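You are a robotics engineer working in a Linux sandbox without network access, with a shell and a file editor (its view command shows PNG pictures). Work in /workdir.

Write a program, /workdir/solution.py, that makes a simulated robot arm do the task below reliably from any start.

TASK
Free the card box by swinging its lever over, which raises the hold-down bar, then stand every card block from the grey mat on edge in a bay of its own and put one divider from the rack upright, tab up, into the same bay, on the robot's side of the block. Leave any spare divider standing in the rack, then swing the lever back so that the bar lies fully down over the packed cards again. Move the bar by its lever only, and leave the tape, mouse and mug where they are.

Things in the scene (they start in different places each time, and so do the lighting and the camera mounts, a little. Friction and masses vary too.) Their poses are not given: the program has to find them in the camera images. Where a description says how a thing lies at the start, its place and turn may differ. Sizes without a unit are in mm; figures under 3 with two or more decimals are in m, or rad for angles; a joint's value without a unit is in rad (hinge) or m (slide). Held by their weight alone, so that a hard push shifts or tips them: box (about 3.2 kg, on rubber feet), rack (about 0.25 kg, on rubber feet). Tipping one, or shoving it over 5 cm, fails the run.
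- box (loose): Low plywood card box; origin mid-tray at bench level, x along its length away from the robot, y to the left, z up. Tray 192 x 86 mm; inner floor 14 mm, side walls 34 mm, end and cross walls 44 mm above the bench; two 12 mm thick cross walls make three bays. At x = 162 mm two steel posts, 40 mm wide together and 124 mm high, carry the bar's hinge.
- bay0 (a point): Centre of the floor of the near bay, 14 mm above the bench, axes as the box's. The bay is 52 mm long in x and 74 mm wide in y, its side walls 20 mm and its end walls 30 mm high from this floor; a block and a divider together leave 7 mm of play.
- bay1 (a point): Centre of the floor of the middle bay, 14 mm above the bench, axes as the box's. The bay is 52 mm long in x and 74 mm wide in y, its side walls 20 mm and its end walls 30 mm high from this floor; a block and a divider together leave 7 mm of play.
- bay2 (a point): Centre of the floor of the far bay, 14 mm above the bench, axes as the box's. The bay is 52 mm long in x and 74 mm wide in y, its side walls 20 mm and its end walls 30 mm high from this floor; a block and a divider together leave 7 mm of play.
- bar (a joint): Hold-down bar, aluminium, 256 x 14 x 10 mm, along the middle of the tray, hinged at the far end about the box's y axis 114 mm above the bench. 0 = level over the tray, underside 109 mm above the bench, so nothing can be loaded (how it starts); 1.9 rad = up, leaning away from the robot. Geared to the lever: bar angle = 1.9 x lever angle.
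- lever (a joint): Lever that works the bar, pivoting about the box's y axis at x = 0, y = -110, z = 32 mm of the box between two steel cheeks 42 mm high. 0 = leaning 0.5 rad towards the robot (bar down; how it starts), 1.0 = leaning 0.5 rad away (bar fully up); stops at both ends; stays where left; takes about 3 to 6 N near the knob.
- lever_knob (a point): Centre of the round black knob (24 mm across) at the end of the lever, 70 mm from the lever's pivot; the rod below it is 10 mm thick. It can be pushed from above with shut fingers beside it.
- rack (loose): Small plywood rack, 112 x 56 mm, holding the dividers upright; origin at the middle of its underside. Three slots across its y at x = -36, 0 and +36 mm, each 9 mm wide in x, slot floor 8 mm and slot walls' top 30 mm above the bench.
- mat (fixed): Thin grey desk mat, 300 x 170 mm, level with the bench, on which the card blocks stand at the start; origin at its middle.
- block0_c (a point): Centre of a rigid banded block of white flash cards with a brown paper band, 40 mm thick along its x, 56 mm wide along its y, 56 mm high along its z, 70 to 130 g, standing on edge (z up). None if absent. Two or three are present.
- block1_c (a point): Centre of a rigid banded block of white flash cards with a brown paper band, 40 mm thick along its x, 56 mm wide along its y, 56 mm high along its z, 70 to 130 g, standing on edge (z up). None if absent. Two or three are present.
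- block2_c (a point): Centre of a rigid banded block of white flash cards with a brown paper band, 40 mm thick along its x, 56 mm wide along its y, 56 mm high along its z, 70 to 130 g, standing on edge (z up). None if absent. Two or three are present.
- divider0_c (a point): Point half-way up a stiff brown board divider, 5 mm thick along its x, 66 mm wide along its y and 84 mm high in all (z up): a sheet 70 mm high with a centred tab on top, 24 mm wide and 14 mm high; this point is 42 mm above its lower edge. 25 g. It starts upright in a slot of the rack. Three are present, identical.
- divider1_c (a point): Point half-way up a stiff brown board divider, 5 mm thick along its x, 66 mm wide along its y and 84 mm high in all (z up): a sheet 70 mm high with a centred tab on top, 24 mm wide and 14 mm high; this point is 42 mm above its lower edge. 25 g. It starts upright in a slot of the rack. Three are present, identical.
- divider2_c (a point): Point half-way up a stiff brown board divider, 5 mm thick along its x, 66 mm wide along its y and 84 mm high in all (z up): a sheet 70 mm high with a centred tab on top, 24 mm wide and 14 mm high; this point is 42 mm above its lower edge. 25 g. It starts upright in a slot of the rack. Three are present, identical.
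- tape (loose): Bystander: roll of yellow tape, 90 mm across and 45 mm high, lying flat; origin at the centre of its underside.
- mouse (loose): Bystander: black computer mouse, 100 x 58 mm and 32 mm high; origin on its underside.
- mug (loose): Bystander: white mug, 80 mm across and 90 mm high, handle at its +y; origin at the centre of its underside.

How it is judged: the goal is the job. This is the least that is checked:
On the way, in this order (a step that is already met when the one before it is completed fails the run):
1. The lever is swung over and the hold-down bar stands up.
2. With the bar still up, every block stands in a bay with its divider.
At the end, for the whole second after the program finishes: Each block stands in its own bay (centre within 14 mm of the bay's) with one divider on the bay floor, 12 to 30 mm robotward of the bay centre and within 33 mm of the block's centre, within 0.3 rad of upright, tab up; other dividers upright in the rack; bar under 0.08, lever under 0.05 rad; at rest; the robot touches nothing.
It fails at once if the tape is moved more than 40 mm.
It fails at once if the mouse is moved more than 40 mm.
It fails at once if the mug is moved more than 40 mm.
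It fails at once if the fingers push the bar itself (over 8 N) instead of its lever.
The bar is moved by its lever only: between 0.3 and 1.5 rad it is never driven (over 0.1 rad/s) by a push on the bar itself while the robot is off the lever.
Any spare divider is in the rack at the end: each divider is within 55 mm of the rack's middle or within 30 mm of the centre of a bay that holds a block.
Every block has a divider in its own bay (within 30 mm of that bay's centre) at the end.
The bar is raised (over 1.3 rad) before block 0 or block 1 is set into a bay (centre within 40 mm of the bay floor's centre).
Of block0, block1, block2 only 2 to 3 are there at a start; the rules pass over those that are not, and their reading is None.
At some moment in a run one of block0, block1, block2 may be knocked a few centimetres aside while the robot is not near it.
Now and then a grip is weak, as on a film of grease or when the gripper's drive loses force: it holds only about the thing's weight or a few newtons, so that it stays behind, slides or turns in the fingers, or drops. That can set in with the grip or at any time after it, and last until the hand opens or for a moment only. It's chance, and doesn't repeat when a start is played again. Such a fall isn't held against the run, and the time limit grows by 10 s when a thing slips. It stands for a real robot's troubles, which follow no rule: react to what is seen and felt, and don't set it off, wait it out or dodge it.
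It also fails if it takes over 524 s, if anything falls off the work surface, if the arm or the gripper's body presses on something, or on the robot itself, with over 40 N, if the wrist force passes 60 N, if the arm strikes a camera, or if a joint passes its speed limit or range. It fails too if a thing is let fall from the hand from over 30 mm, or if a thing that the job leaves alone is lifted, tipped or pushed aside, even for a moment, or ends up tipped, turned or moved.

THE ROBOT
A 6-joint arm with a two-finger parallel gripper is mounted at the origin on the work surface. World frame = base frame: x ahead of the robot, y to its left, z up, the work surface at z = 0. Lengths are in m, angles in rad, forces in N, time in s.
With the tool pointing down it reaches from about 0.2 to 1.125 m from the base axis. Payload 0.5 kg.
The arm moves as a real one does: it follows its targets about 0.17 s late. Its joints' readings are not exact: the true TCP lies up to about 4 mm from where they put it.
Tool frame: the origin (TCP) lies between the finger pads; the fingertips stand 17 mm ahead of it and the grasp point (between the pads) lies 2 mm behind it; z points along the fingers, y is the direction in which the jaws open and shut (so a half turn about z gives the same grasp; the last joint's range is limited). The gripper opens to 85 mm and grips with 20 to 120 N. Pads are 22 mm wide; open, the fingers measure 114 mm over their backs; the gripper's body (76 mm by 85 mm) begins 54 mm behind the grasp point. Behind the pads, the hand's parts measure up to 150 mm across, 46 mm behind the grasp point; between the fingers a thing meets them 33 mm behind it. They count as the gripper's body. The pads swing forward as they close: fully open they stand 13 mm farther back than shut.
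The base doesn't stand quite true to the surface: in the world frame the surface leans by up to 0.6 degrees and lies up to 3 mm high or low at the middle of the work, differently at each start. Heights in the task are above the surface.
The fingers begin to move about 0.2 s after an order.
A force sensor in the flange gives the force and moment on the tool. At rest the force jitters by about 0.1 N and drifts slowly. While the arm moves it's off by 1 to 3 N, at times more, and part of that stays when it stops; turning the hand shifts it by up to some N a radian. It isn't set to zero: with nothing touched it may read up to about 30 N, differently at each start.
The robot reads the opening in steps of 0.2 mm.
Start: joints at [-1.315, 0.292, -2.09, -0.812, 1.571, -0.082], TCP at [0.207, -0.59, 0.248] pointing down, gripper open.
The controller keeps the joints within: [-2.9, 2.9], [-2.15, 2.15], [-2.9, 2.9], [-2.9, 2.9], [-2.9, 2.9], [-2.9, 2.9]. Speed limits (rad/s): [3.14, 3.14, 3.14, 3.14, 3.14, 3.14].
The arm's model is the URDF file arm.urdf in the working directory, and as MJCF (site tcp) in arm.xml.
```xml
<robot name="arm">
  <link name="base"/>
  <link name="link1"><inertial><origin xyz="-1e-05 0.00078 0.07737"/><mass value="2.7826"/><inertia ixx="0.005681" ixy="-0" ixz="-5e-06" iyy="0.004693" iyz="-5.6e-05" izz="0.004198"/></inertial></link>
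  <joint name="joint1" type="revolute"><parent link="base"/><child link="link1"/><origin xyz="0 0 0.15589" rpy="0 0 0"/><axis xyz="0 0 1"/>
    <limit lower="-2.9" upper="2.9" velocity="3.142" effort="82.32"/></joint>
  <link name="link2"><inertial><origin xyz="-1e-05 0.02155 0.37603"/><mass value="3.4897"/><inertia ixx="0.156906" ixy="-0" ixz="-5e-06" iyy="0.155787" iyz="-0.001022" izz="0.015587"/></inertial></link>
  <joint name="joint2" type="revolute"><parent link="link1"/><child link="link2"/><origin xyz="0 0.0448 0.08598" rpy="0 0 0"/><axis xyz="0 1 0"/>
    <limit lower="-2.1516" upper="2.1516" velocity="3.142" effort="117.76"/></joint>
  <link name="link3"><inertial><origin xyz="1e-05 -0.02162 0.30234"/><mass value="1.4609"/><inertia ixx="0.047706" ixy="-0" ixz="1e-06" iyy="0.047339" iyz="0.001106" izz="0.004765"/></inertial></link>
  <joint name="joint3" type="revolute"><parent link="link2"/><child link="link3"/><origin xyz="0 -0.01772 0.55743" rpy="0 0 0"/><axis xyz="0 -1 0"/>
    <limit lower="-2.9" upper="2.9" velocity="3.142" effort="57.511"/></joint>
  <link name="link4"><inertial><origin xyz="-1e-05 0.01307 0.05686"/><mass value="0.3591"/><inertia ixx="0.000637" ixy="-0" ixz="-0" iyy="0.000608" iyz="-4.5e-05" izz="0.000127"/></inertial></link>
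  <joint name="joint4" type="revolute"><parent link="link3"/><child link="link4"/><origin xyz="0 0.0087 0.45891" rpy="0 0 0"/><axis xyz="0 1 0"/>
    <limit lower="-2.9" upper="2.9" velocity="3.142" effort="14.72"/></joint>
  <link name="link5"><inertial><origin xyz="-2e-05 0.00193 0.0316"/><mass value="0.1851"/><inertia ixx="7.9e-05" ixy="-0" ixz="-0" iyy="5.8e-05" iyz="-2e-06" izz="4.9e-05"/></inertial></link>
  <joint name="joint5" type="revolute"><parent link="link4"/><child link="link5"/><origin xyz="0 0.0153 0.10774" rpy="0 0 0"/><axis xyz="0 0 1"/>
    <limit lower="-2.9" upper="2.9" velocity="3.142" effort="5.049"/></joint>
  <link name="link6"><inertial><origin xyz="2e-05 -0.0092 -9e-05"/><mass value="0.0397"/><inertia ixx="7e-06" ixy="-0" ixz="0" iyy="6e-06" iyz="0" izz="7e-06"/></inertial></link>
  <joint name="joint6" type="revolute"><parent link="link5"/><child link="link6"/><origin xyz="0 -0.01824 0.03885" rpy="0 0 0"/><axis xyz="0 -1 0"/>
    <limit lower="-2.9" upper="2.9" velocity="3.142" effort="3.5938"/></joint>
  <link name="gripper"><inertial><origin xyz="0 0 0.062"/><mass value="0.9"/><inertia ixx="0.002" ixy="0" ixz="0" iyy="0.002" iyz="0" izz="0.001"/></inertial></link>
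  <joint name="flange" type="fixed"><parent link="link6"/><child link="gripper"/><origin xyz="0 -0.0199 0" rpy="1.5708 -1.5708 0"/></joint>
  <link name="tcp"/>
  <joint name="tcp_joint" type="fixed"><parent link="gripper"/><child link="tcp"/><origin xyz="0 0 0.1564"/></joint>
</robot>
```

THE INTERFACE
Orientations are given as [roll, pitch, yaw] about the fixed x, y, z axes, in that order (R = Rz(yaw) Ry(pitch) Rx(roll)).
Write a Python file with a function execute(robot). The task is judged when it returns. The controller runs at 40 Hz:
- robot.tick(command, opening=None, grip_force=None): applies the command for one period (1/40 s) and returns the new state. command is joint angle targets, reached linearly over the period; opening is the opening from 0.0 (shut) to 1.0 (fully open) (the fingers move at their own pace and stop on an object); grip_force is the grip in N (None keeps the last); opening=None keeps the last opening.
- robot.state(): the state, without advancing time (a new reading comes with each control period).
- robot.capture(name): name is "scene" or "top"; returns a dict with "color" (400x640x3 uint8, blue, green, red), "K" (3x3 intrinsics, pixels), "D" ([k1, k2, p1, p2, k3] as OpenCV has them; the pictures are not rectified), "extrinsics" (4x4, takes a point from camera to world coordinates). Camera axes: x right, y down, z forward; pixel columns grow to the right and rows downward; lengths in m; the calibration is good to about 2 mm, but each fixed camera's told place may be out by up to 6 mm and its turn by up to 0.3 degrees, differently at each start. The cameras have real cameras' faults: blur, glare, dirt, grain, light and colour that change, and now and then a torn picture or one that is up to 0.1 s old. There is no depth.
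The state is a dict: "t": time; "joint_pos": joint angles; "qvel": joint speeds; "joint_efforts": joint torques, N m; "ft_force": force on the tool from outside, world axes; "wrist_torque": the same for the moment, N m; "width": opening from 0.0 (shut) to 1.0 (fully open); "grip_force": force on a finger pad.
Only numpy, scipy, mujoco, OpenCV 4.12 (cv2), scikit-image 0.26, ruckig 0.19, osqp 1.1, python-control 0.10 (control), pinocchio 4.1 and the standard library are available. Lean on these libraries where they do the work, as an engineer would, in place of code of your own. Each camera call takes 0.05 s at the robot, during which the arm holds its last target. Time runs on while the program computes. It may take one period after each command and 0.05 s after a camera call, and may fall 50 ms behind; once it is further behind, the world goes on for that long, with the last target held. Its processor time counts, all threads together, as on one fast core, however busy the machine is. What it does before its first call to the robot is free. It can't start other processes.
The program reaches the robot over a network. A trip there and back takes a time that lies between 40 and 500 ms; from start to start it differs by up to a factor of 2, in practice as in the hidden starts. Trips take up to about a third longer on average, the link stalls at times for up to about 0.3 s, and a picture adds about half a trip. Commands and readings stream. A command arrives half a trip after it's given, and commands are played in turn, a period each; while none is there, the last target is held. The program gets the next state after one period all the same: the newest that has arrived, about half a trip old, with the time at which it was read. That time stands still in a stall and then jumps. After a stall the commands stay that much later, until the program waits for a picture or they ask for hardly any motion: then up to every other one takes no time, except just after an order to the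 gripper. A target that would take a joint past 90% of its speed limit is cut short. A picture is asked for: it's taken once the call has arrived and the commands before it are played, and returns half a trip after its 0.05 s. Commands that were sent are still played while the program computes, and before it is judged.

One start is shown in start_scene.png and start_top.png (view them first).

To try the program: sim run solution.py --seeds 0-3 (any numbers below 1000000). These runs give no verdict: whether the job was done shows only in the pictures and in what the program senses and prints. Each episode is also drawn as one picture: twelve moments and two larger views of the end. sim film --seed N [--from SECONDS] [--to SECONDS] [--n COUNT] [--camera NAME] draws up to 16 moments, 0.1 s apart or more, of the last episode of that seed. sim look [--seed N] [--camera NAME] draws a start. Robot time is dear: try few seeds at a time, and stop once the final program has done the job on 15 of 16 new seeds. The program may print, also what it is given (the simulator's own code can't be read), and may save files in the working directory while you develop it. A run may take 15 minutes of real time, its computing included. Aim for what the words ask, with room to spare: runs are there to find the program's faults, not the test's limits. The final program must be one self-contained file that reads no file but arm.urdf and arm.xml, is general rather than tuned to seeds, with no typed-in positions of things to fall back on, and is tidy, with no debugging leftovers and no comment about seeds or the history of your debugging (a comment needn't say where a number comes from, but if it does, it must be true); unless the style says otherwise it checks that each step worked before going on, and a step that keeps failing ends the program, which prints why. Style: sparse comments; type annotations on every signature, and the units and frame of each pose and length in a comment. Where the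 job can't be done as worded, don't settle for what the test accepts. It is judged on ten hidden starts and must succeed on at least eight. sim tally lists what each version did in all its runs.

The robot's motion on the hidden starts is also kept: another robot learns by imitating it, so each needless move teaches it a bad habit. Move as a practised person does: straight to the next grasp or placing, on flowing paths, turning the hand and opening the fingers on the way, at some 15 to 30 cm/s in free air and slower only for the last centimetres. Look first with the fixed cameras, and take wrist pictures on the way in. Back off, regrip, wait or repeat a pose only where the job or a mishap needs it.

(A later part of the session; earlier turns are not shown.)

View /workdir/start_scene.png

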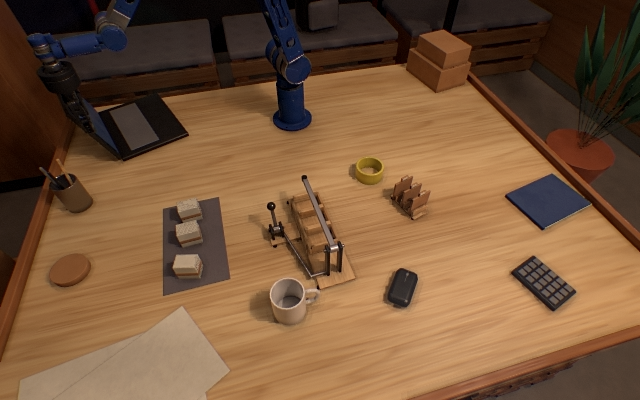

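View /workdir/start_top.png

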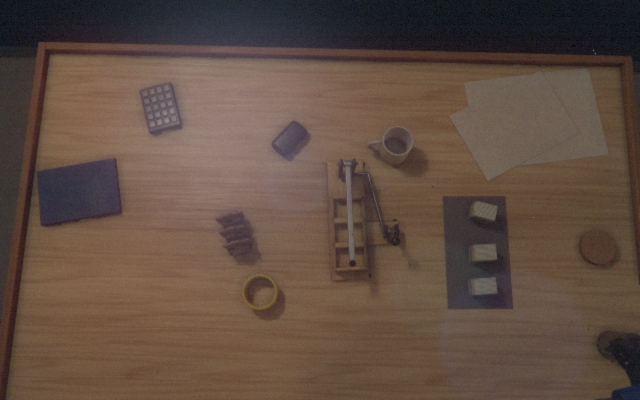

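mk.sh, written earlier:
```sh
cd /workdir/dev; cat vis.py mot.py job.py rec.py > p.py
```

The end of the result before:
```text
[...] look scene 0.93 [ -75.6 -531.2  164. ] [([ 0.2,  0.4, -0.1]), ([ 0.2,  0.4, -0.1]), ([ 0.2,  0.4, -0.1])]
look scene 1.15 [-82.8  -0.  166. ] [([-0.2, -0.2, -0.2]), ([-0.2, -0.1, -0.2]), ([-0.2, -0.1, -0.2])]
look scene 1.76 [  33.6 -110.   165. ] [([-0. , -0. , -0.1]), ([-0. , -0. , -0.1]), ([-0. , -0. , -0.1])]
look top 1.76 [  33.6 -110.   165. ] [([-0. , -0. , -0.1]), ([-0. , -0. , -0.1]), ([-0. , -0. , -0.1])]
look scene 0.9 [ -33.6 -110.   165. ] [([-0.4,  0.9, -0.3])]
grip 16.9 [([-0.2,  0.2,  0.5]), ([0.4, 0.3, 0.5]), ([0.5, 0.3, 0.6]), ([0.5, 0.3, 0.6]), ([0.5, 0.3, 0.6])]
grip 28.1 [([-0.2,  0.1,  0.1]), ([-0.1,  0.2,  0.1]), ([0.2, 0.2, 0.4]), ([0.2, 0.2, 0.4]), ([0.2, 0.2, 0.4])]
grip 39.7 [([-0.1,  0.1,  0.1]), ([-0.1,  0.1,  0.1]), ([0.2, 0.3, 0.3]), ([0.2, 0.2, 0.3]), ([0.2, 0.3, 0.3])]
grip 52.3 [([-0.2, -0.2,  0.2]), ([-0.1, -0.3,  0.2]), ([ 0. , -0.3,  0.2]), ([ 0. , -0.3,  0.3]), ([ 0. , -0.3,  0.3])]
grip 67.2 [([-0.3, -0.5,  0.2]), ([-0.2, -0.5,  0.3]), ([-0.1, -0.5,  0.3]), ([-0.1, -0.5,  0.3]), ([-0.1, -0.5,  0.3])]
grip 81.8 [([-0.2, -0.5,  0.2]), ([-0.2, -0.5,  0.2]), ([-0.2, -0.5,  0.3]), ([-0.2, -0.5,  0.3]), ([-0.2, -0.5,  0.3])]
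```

```bash
cd /workdir/dev; cat > t12.py <<'E'
from pl import *
from p import *
import p
ims=[]
for h in sys.argv[1:]:
    T,C,D=pickle.load(open(f'dev/data/r_{h}.pkl','rb'))
    first={n:View(c,f) for (k,n,c),f in zip(C[:2],D['cams'])}
    for j,L in enumerate(D['looks']):
        if j==0:
            V=[View(C[L['i']+k][2],D['cams'][k]).since(first[n]) for k,n in enumerate(('scene','top'))]
            f=fit(V,hand_parts(.06),L['hand'],(.004,)*3+(0,)*3,draws=3000)
            for k in (0,1): ims.append(crop(C[L['i']+k][2],V[k],[(hand_parts(.06),f.frame)],apply(f.frame,[0,0,.06]),45,7))
        elif 'held' in L and j in (4,8):
            v=View(C[L['i']][2],D['cams'][0])
            ims.append(crop(C[L['i']][2],v,[(hand_parts(L['gap'])+placed(BLOCK+BAND if L['thing']=='block' else DIVIDER,L['held']),L['hand'])],apply(L['hand'],[0,0,.03]),45,7))
ims=[(255*(i/255)**.6).astype(np.uint8) for i in ims]
sheet(ims,3)
E
python t12.py d3c90a 80a266
```

View /tmp/m.png

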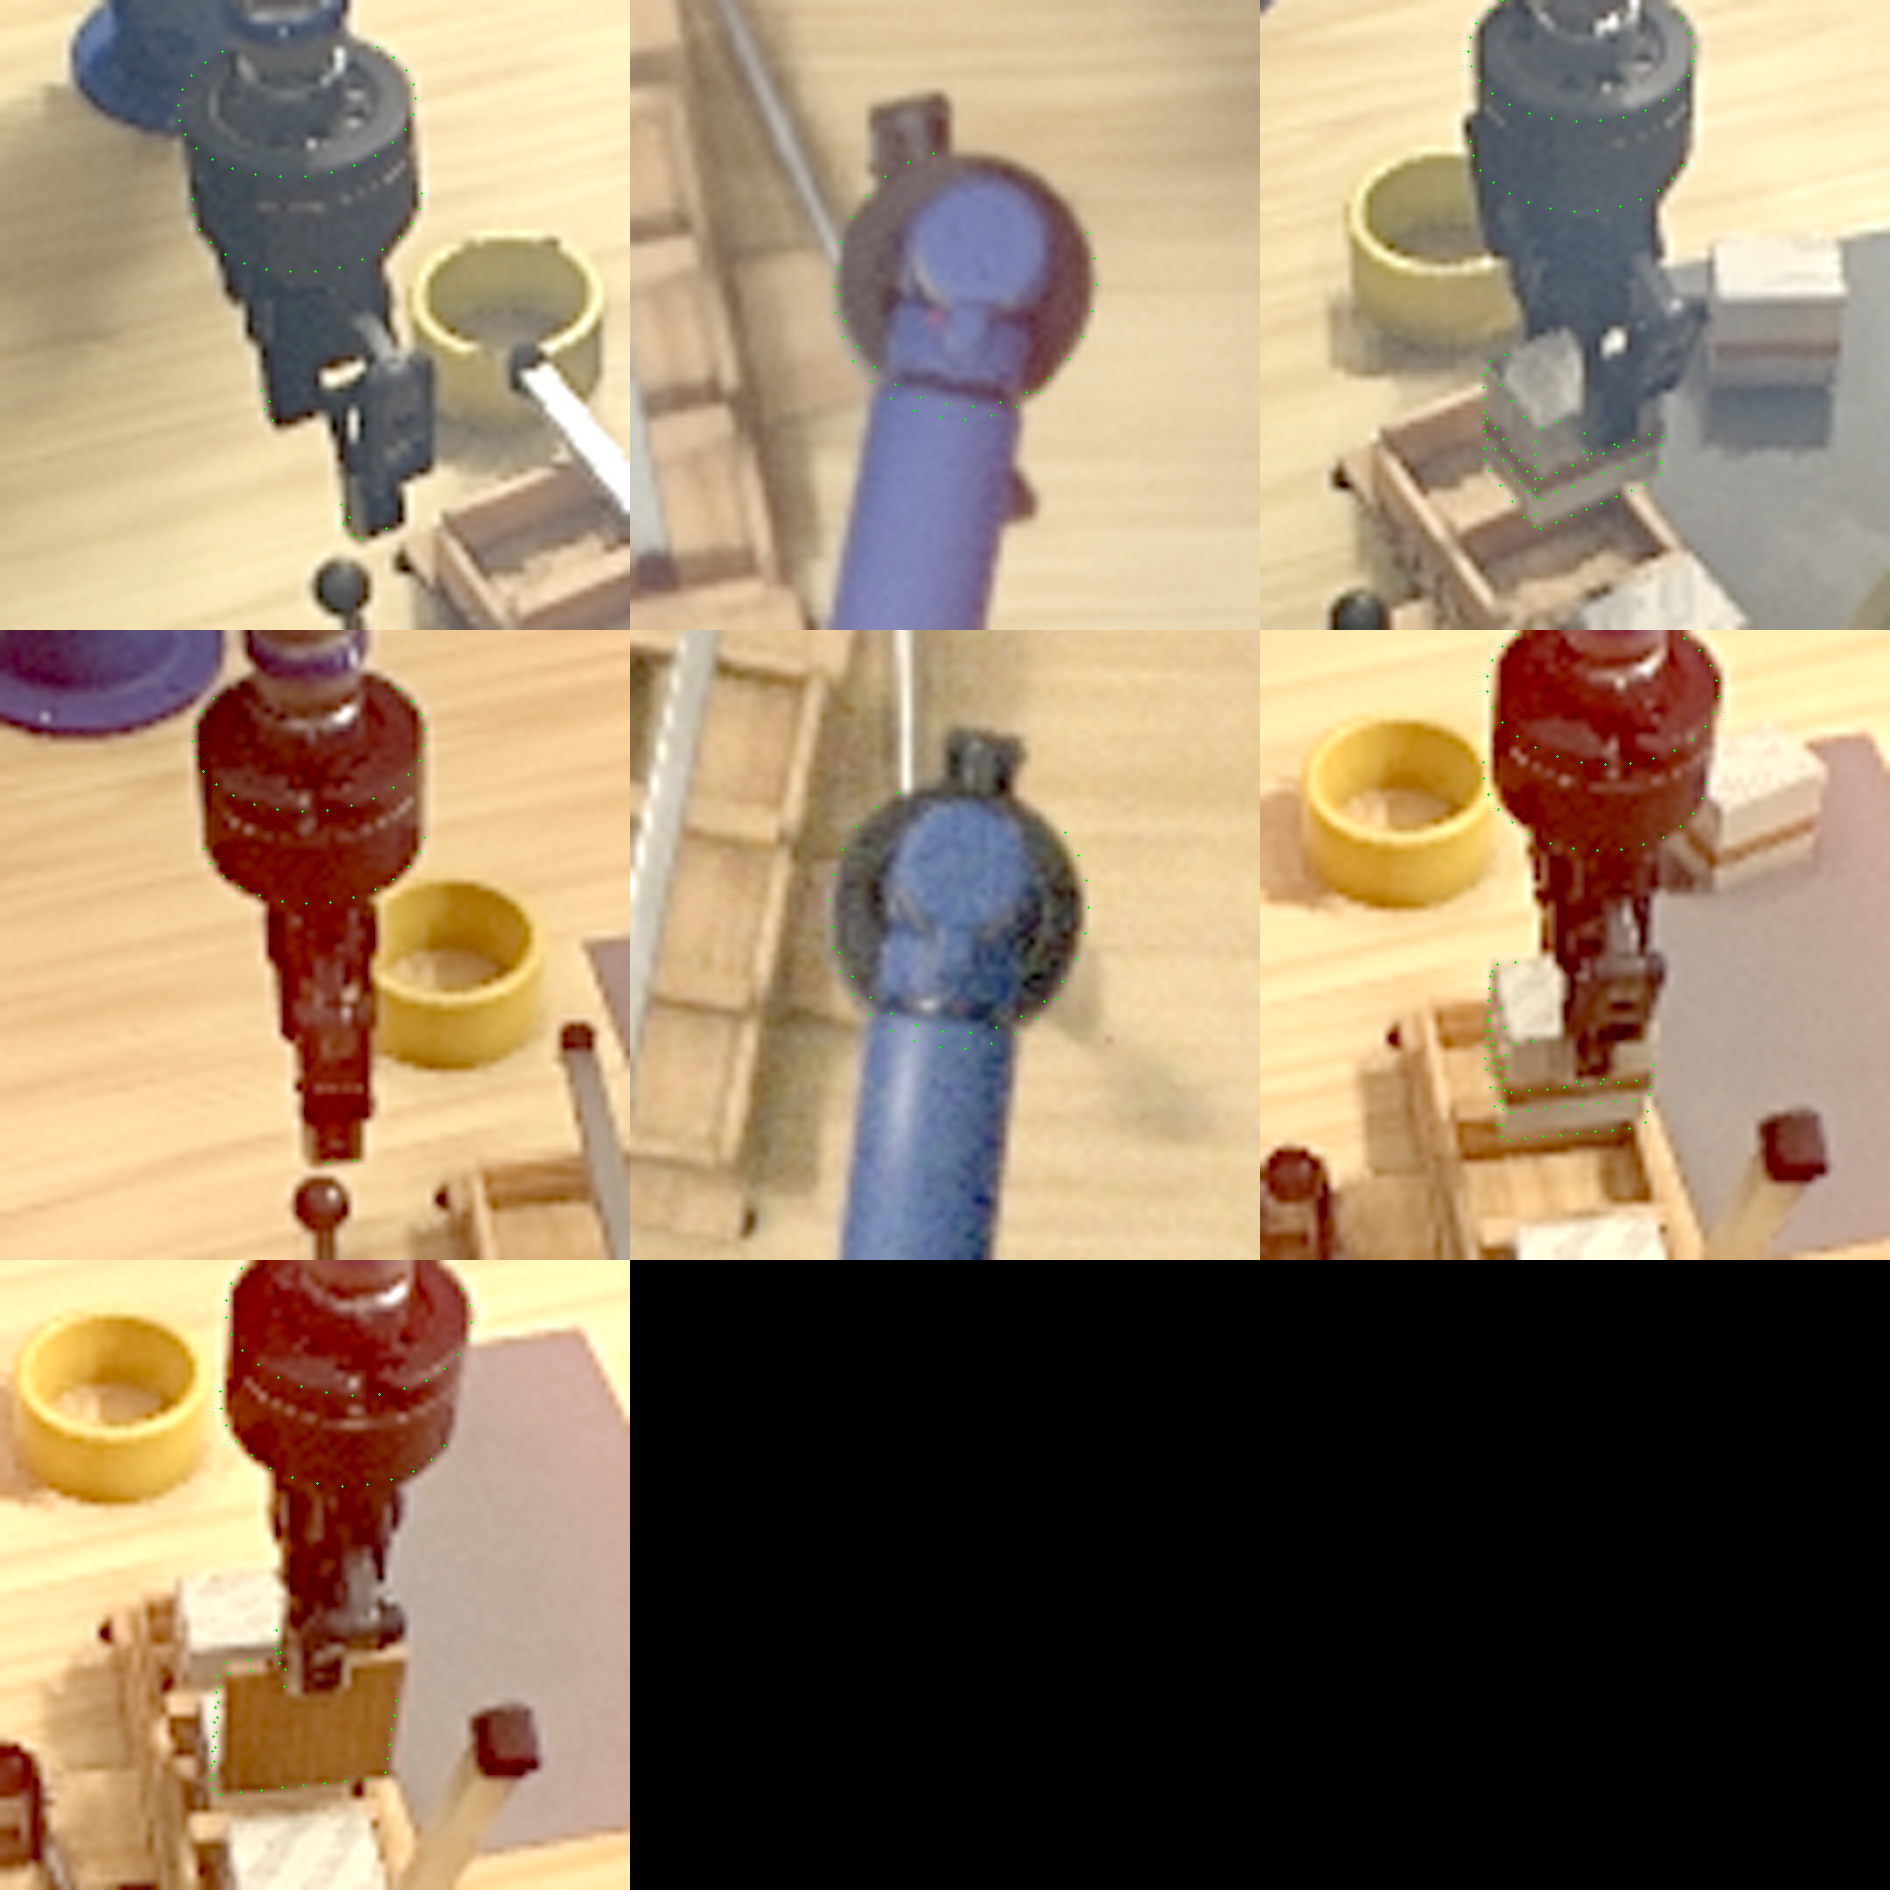

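```bash
cd /workdir/dev; cat > x1.py <<'E'

def _run(self):
    arm=self.arm
    arm.move(self.route(self.above_knob(), LEVER_GAP)); self.calibrate_hand(); self.swing(1.0)
    for name,fr,z in [('wall',self.box@pose((-.032,0,0)),44),('floor',self.box@pose((-.064,0,0),np.pi/2),14),('bench',self.box@pose((-.17,-.08,0)),0),('mat',shifted(self.mat,y=65),0),('rack',shifted(self.rack,x=-130),0)]:
        h=self.nearest(shifted(fr,z=z+17))
        arm.move(self.route(shifted(h,z=60),0.0)+[Way(shifted(h,z=8),.08)]); arm.hold(.9); felt=arm.feeler(); n=len(arm.log)
        arm.move([Way(shifted(h,z=-6),.004)],lambda:felt()[2]>3); arm.hold(.8)
        f0=arm.log[n].force
        print(name,[(round(local(h,r.hand[:3,3])[2]*1e3,1).item(),round((r.force-f0)[2],1).item()) for r in arm.log[n::3] if (r.force-f0)[2]>1][:8])
        self.exit=[Way(shifted(h,z=40))]
Job.run=_run
E
cat vis.py mot.py job.py rec.py x1.py > x.py; cd ..; cp dev/data/r_80a266.pkl dev/data/keep.pkl; sim run dev/x.py --seeds 2; mv dev/data/keep.pkl dev/data/r_80a266.pkl; cd dev; python pl.py 80a266 43 62
```

View /tmp/pl.png

```text
seed 2: ran (44.73 s, 1.69 s of it while the program computed)
  peaks (forces smoothed over 0.04 s; joint_speed as a share of its limit): {'wrist_N': 38.19, 'joint_speed': 0.41}
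  printed:
    3.0 survey [0.7, 0.58, 1.0, 1.29, 0.37, 1.03, 1.03, 0.92, 0.32] [1.0, 0.99, 0.87, 0.22]
    8.6 hand 1.03 [2.3 2.2 5.5]
    10.9 lever cut [-17.1   0.8  16.3]
    wall [(5.3, 1.1), (4.2, 1.8), (4.1, 8.1), (4.1, 9.4), (4.1, 12.1), (4.1, 14.1), (4.0, 16.1), (4.0, 18.0)]
    floor [(4.3, 3.3), (4.3, 6.4), (4.3, 9.9), (4.3, 11.7), (4.3, 13.5), (4.2, 15.2), (4.2, 17.0), (4.2, 19.0)]
    bench [(4.4, 7.9), (4.4, 11.8), (4.4, 15.9), (4.3, 19.7), (4.3, 22.1), (4.3, 23.1), (4.3, 25.4), (4.3, 27.7)]
    mat [(4.3, 3.8), (4.3, 5.8), (4.3, 8.6), (4.3, 12.1), (4.3, 14.6), (4.3, 16.5), (4.3, 19.1), (4.2, 23.2)]
    rack [(2.8, 2.3), (2.7, 6.6), (2.7, 12.2), (2.7, 15.3), (2.7, 18.7), (2.7, 23.2), (2.6, 26.1), (2.6, 28.5)]
    id 80a266
seed 2 drawn, picture: /workdir/pics/film_20_2.png
1 run
```

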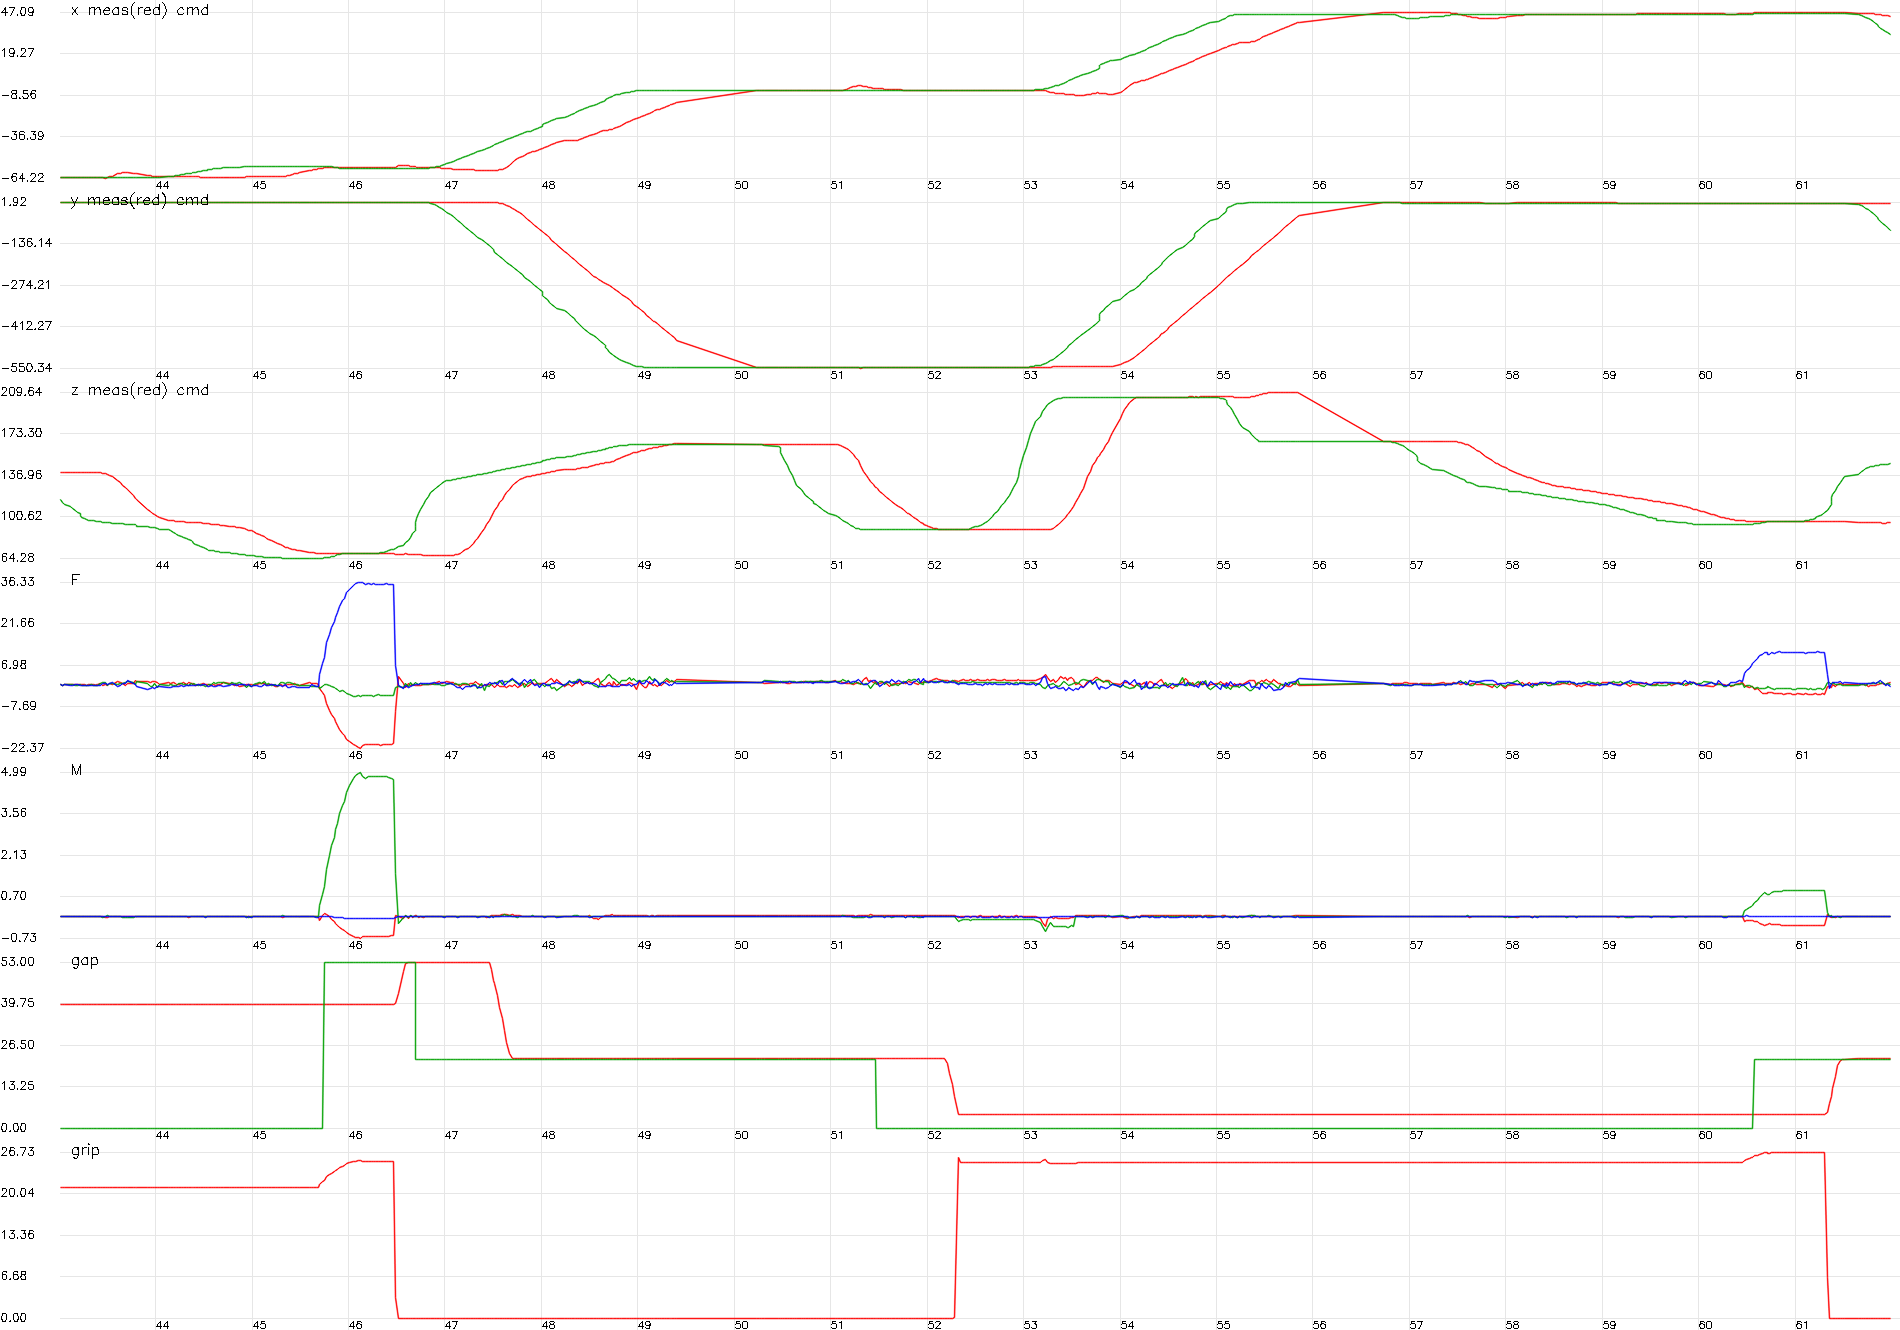

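```bash
cd /workdir/dev; python - <<'E'
from ed import F
f=F('vis.py').sub("drum(37.5, (114, 152)), drum(24, (152, 240), 0.0), cuboid((-43, 43), (-30, 30), (62, 114)","drum(37.5, (118, 156.4)), drum(24, (156.4, 240), 0.0), cuboid((-43, 43), (-30, 30), (62, 118)")
f.sub('''    return max((fit(views, parts, g, flat(4 * MM, 0.04), blockers, 1500) for g in beside), key=lambda f: f.quality)''','''    best = max((fit(views, parts, g, flat(4 * MM, 0.04), blockers, 1500) for g in beside), key=lambda f: f.quality)
    # The first view sees the dividers' faces; from above they are only thin lines.
    frontal = fit(views[:1], parts, best.frame, flat(3 * MM, 0.03), blockers, 1500)
    return frontal if frontal.quality > 0.35 else best''').save()
f=F('job.py')
f.between('    def swing(','    def above_knob','''    def swing(self, target: float) -> None:
        """From above the knob, push it over with the inside of one finger."""
        arm, sign = self.arm, np.sign(target - 0.5)
        turn = self.nearest(self.box)
        turn[:3, 3] = 0

        def pushing(lever: float, ahead: float = 0.0, up: float = 0.0) -> Array:
            # The hand leans with the lever at first: pushed level, the rubber pad would lock it.
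            done = 0.5 + sign * (lever - 0.5)
            lean = pose(knob_point(lever), pitch=-sign * 0.4 * max(0.0, 1 - done / 0.7))
            frame = shifted(self.box @ lean, sign * (LEVER_GAP / MM / 2 - 12 + ahead), 0, 5 * done - 4 + up)
            return frame @ pose(yaw=-heading(self.box)) @ turn

        arc = np.linspace(self.lever, target, 9)
        felt = arm.feeler()
        ways = [Way(pushing(arc[0], -7, 35), 0.2), Way(pushing(arc[0], -7, -1), 0.1, 4 * MM), Way(pushing(arc[0]), 0.04),
                *(Way(pushing(a), 0.07) for a in arc[1:-1]), Way(pushing(target, -2), 0.05),
                Way(pushing(target, 1 if sign > 0 else 3.5), 0.015)]
        if arm.move(ways, lambda: np.linalg.norm(felt()) > 25):
            log('lever cut',felt())
        arm.hold(0.3)
        self.lever = target
        back = pose(-sign * 9 * MM * self.box[:3, 0]) @ arm.hand
        self.exit = [Way(raised(back, 3 * MM), 0.06, 4 * MM), Way(raised(back, 35 * MM), 0.15)]

''')
f.sub('depth = 2 if thing.name == "block" else 3','depth = 4 if thing.name == "block" else 5')
f.between('    def grip(','    def check_held','''    def grip(self, thing: Thing, grasp: Grasp, ways: list[Way]) -> Array:
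        """Close on the thing at the end of `ways`; returns its pose in the hand frame."""
        arm = self.arm
        arm.move([*ways, Way(shifted(grasp.hand, z=28), 0.2, 10 * MM, grasp.gap), Way(grasp.hand, 0.06)])
        arm.hold(0.1)
        arm.gap = 0.0
        arm.hold(1.5, lambda: arm.log[-1].gap < grasp.width + 1.5 * MM and arm.log[-1].grip > 0.5 * arm.grip)
        log('grip',thing.name,round(arm.log[-1].gap*1e3,1),round(arm.log[-1].grip))
        self.exit = [Way(raised(grasp.hand, 6 * MM), 0.025, 2 * MM), Way(raised(grasp.hand, 26 * MM), 0.1, 10 * MM)]
        if abs(arm.log[-1].gap - grasp.width + 0.5 * MM) > 2.5 * MM:
            raise Mishap(f"the fingers did not close on the {thing.name}")
        return np.linalg.solve(grasp.hand, thing.frame)

''')
f.sub('''        best = slid if slid.score > 1.3 * firm.score + 1.5 else firm
''','''        slots=[d.slot for d in self.dividers if d.slot is not None]
        f=fit([self.seen],filled_rack(slots),self.rack,flat(2*MM,.02),placed(hand_parts(self.arm.gap),self.arm.hand))
        if thing.name=='divider': log('  rack',round(f.quality,2),local(self.rack,f.frame[:3,3])*1e3)
        best = slid if slid.score > 1.3 * firm.score + 1.5 else firm
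        if abs(best.frame[2, 3] - (hand @ pivot)[2, 3]) < 3.5 * MM:
            best.frame[2, 3] = (hand @ pivot)[2, 3]
''').sub('''        view = self.look("scene")[0].since(self.last["scene"])
        hand, blockers = self.arm.hand,''','''        self.seen=self.look("scene")[0]
        view = self.seen.since(self.last["scene"])
        hand, blockers = self.arm.log[-1].hand,''')
f.between('    def lower(','    def release','''    def lower(self, thing: Thing, held: Array, path: list[tuple[Array, float]]) -> Array:
        """Take the thing through (pose, speed) steps and on until it rests; returns the hand's pose then."""
        arm, felt = self.arm, self.arm.feeler()
        offset = self.touch_offset[thing.name]
        ways = [Way(raised(frame @ np.linalg.inv(held), offset), speed, 4 * MM) for frame, speed in path]
        if not arm.move(ways, lambda: felt()[2] > 8):
            arm.hold(1.0, lambda: felt()[2] > 4 or arm.arrived())
            if felt()[2] < 4:
                log('  deeper')
                arm.move([Way(raised(arm.hand, -6 * MM), 0.003)], lambda: felt()[2] > 3.5)
        hand = arm.log[-1].hand
        early = (hand @ held)[2, 3] - path[-1][0][2, 3] - 0.5 * MM
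        if abs(early - offset) < 3 * MM:
            self.touch_offset[thing.name] = early
        log('  lower',felt(),local(path[-1][0],(hand@held)[:3,3])*1e3)
        return hand

''')
f.sub("        self.survey()\n",'''        self.touch_offset = {"block": 2 * MM, "divider": 2 * MM}  # m above the reckoned height at which each kind rests
        self.survey()
''')
f.between("        if not arm.move(self.route(goal, None","        if lost():",'''        def weak() -> bool:
            return distance(arm.hand, grasp.hand) < 12 * MM and arm.log[-1].grip < 0.4 * arm.grip

        if not arm.move(self.route(goal, None, goal[2, 3] - above[2, 3] + thing.half[2], thing), lambda: weak() or lost()):
            thing.slot=None
            held = self.check_held(thing, held)
        elif not lost():
            log('WEAK',distance(arm.hand, grasp.hand))
            self.release(grasp.hand, grasp.gap)
            raise Again()
''')
f.sub("class Mishap(","class Again(Exception):\n    pass\n\n\nclass Mishap(")
f.sub("(pose(5 * along) @ raised(rest, 6 * MM), 0.04)","(pose(5 * along) @ raised(rest, 5 * MM), 0.04)").sub("pose(7.5 * along) @ raised(rest, 2 * MM), 0.015","pose(7 * along) @ raised(rest, 2 * MM), 0.015").sub("pose(7.5 * along) @ raised(rest, -1.5 * MM)","pose(7 * along) @ raised(rest, -0.5 * MM)").sub("raised(rest, -1.5 * MM)","raised(rest, -0.5 * MM)")
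f.between('''        arm.move(self.route(raised(grasp.hand, 75 * MM), grasp.gap))
        self.last["scene"], = self.look("scene")
        slots''','''        x = local(''','''        if block.bay == len(self.blocks) - 1:
            arm.move(self.route(raised(grasp.hand, 75 * MM), grasp.gap))
            self.last["scene"], = self.look("scene")
        held = self.grip(divider, grasp, self.route(raised(grasp.hand, 50 * MM), grasp.gap))
''')
f.between("            for bay in reversed","        except Mishap",'''            for bay in reversed(range(len(self.blocks))):
              for _ in range(3):
                try: self.stow_block(min((b for b in self.blocks if b.bay is None), key=lambda b: distance(b.frame, arm.hand)), bay); break
                except Again: pass
            for block in sorted(self.blocks, key=lambda b: -b.bay):
              for _ in range(3):
                try: self.stow_divider([d for d in self.dividers if d.bay is None][-1], block); break
                except Again: pass
''')
f.save()
E
cat >> rec.py <<'E'
def _summary():
    T=REC.T; g=np.array([x[2]['grip_force'] for x in T]); w=np.array([x[2]['width']*85 for x in T]); op=np.array([x[1] for x in T]); t=np.array([x[2]['t'] for x in T])
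    F=np.array([x[2]['ft_force'] for x in T]); out=[]; k=40
    while k<len(T):
        d=np.linalg.norm(F[k]-np.median(F[max(0,k-120):k],0))
        if d>8:
            m=np.linalg.norm(F[k:k+50]-np.median(F[max(0,k-120):k],0),axis=1).max(); out.append(f'{t[k]:.0f}s:{m:.0f}'); k+=50
        k+=1
    print('forces',*out)
    for k in np.where((g[1:]<8)&(g[:-1]>=8)&(op[1:]==0))[0]:
        s=k
        while s>0 and op[s]==0: s-=1
        e=k+1
        while e<len(T)-1 and g[e]<8 and op[e]==0: e+=1
        print('WEAKLOG at',round(t[k],1),'after order',round(t[k]-t[s],2),'grip',g[k+1:k+12:3].round(1),'for',round(t[e]-t[k],2),'gap',w[e].round(1))
E
sed -i "s/        print('id',h)/        print('id',h); _summary()/" rec.py; sh mk.sh; cd ..; sim run dev/p.py --seeds 3-6
```

```text
seed 3: ran (10.67 s, 1.45 s of it while the program computed)
  peaks (forces smoothed over 0.04 s; joint_speed as a share of its limit): {'wrist_N': 1.2, 'joint_speed': 0.22}
  printed:
    3.0 survey [0.6, 0.78, 0.6, 0.97, 0.54, 1.05, 0.94, 0.82, 0.28] [1.0, 0.89, 0.79, 0.23]
    7.6 hand 0.86 [-0.2  0.7  4.3]
    Stopped: the hand cannot be brought to [ 0.3 -0.1  0.2] m
    id 64f0b4
    forces
seed 4: ran (10.87 s, 1.8 s of it while the program computed)
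  peaks (forces smoothed over 0.04 s; joint_speed as a share of its limit): {'wrist_N': 1.2, 'joint_speed': 0.26}
  printed:
    3.2 survey [0.85, 0.72, 0.96, 1.28, 0.99, 0.93, 0.91, 0.83] [1.0, 1.0, 0.87]
    7.8 hand 1.01 [-1.8  2.4  3.7]
    Stopped: the hand cannot be brought to [ 0.3 -0.1  0.2] m
    id abe90d
    forces
seed 5: ran (10.74 s, 1.7 s of it while the program computed)
  peaks (forces smoothed over 0.04 s; joint_speed as a share of its limit): {'wrist_N': 1.17, 'joint_speed': 0.26}
  printed:
    3.1 survey [0.58, 0.67, 0.75, 1.16, 0.67, 0.88, 0.83, 0.23, 0.14] [1.0, 0.94, 0.26, 0.16]
    7.9 hand 0.87 [ 3.5 -1.5  4.4]
    Stopped: the hand cannot be brought to [ 0.3 -0.1  0.2] m
    id 77e2c5
    forces
seed 6: ran (10.92 s, 1.98 s of it while the program computed)
  peaks (forces smoothed over 0.04 s; joint_speed as a share of its limit): {'wrist_N': 1.19, 'joint_speed': 0.24}
  printed:
    3.4 survey [0.72, 0.62, 0.68, 0.7, 0.56, 0.86, 0.8, 0.19, 0.13] [1.0, 0.94, 0.23, 0.15]
    7.9 hand 0.85 [3.3 1.6 4.4]
    Stopped: the hand cannot be brought to [ 0.3 -0.1  0.2] m
    id 1e701c
    forces
seed 3 drawn, picture: /workdir/pics/film_24_3.png
seed 4 drawn, picture: /workdir/pics/film_24_4.png
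seed 5 drawn, picture: /workdir/pics/film_24_5.png
seed 6 drawn, picture: /workdir/pics/film_24_6.png
4 run
```

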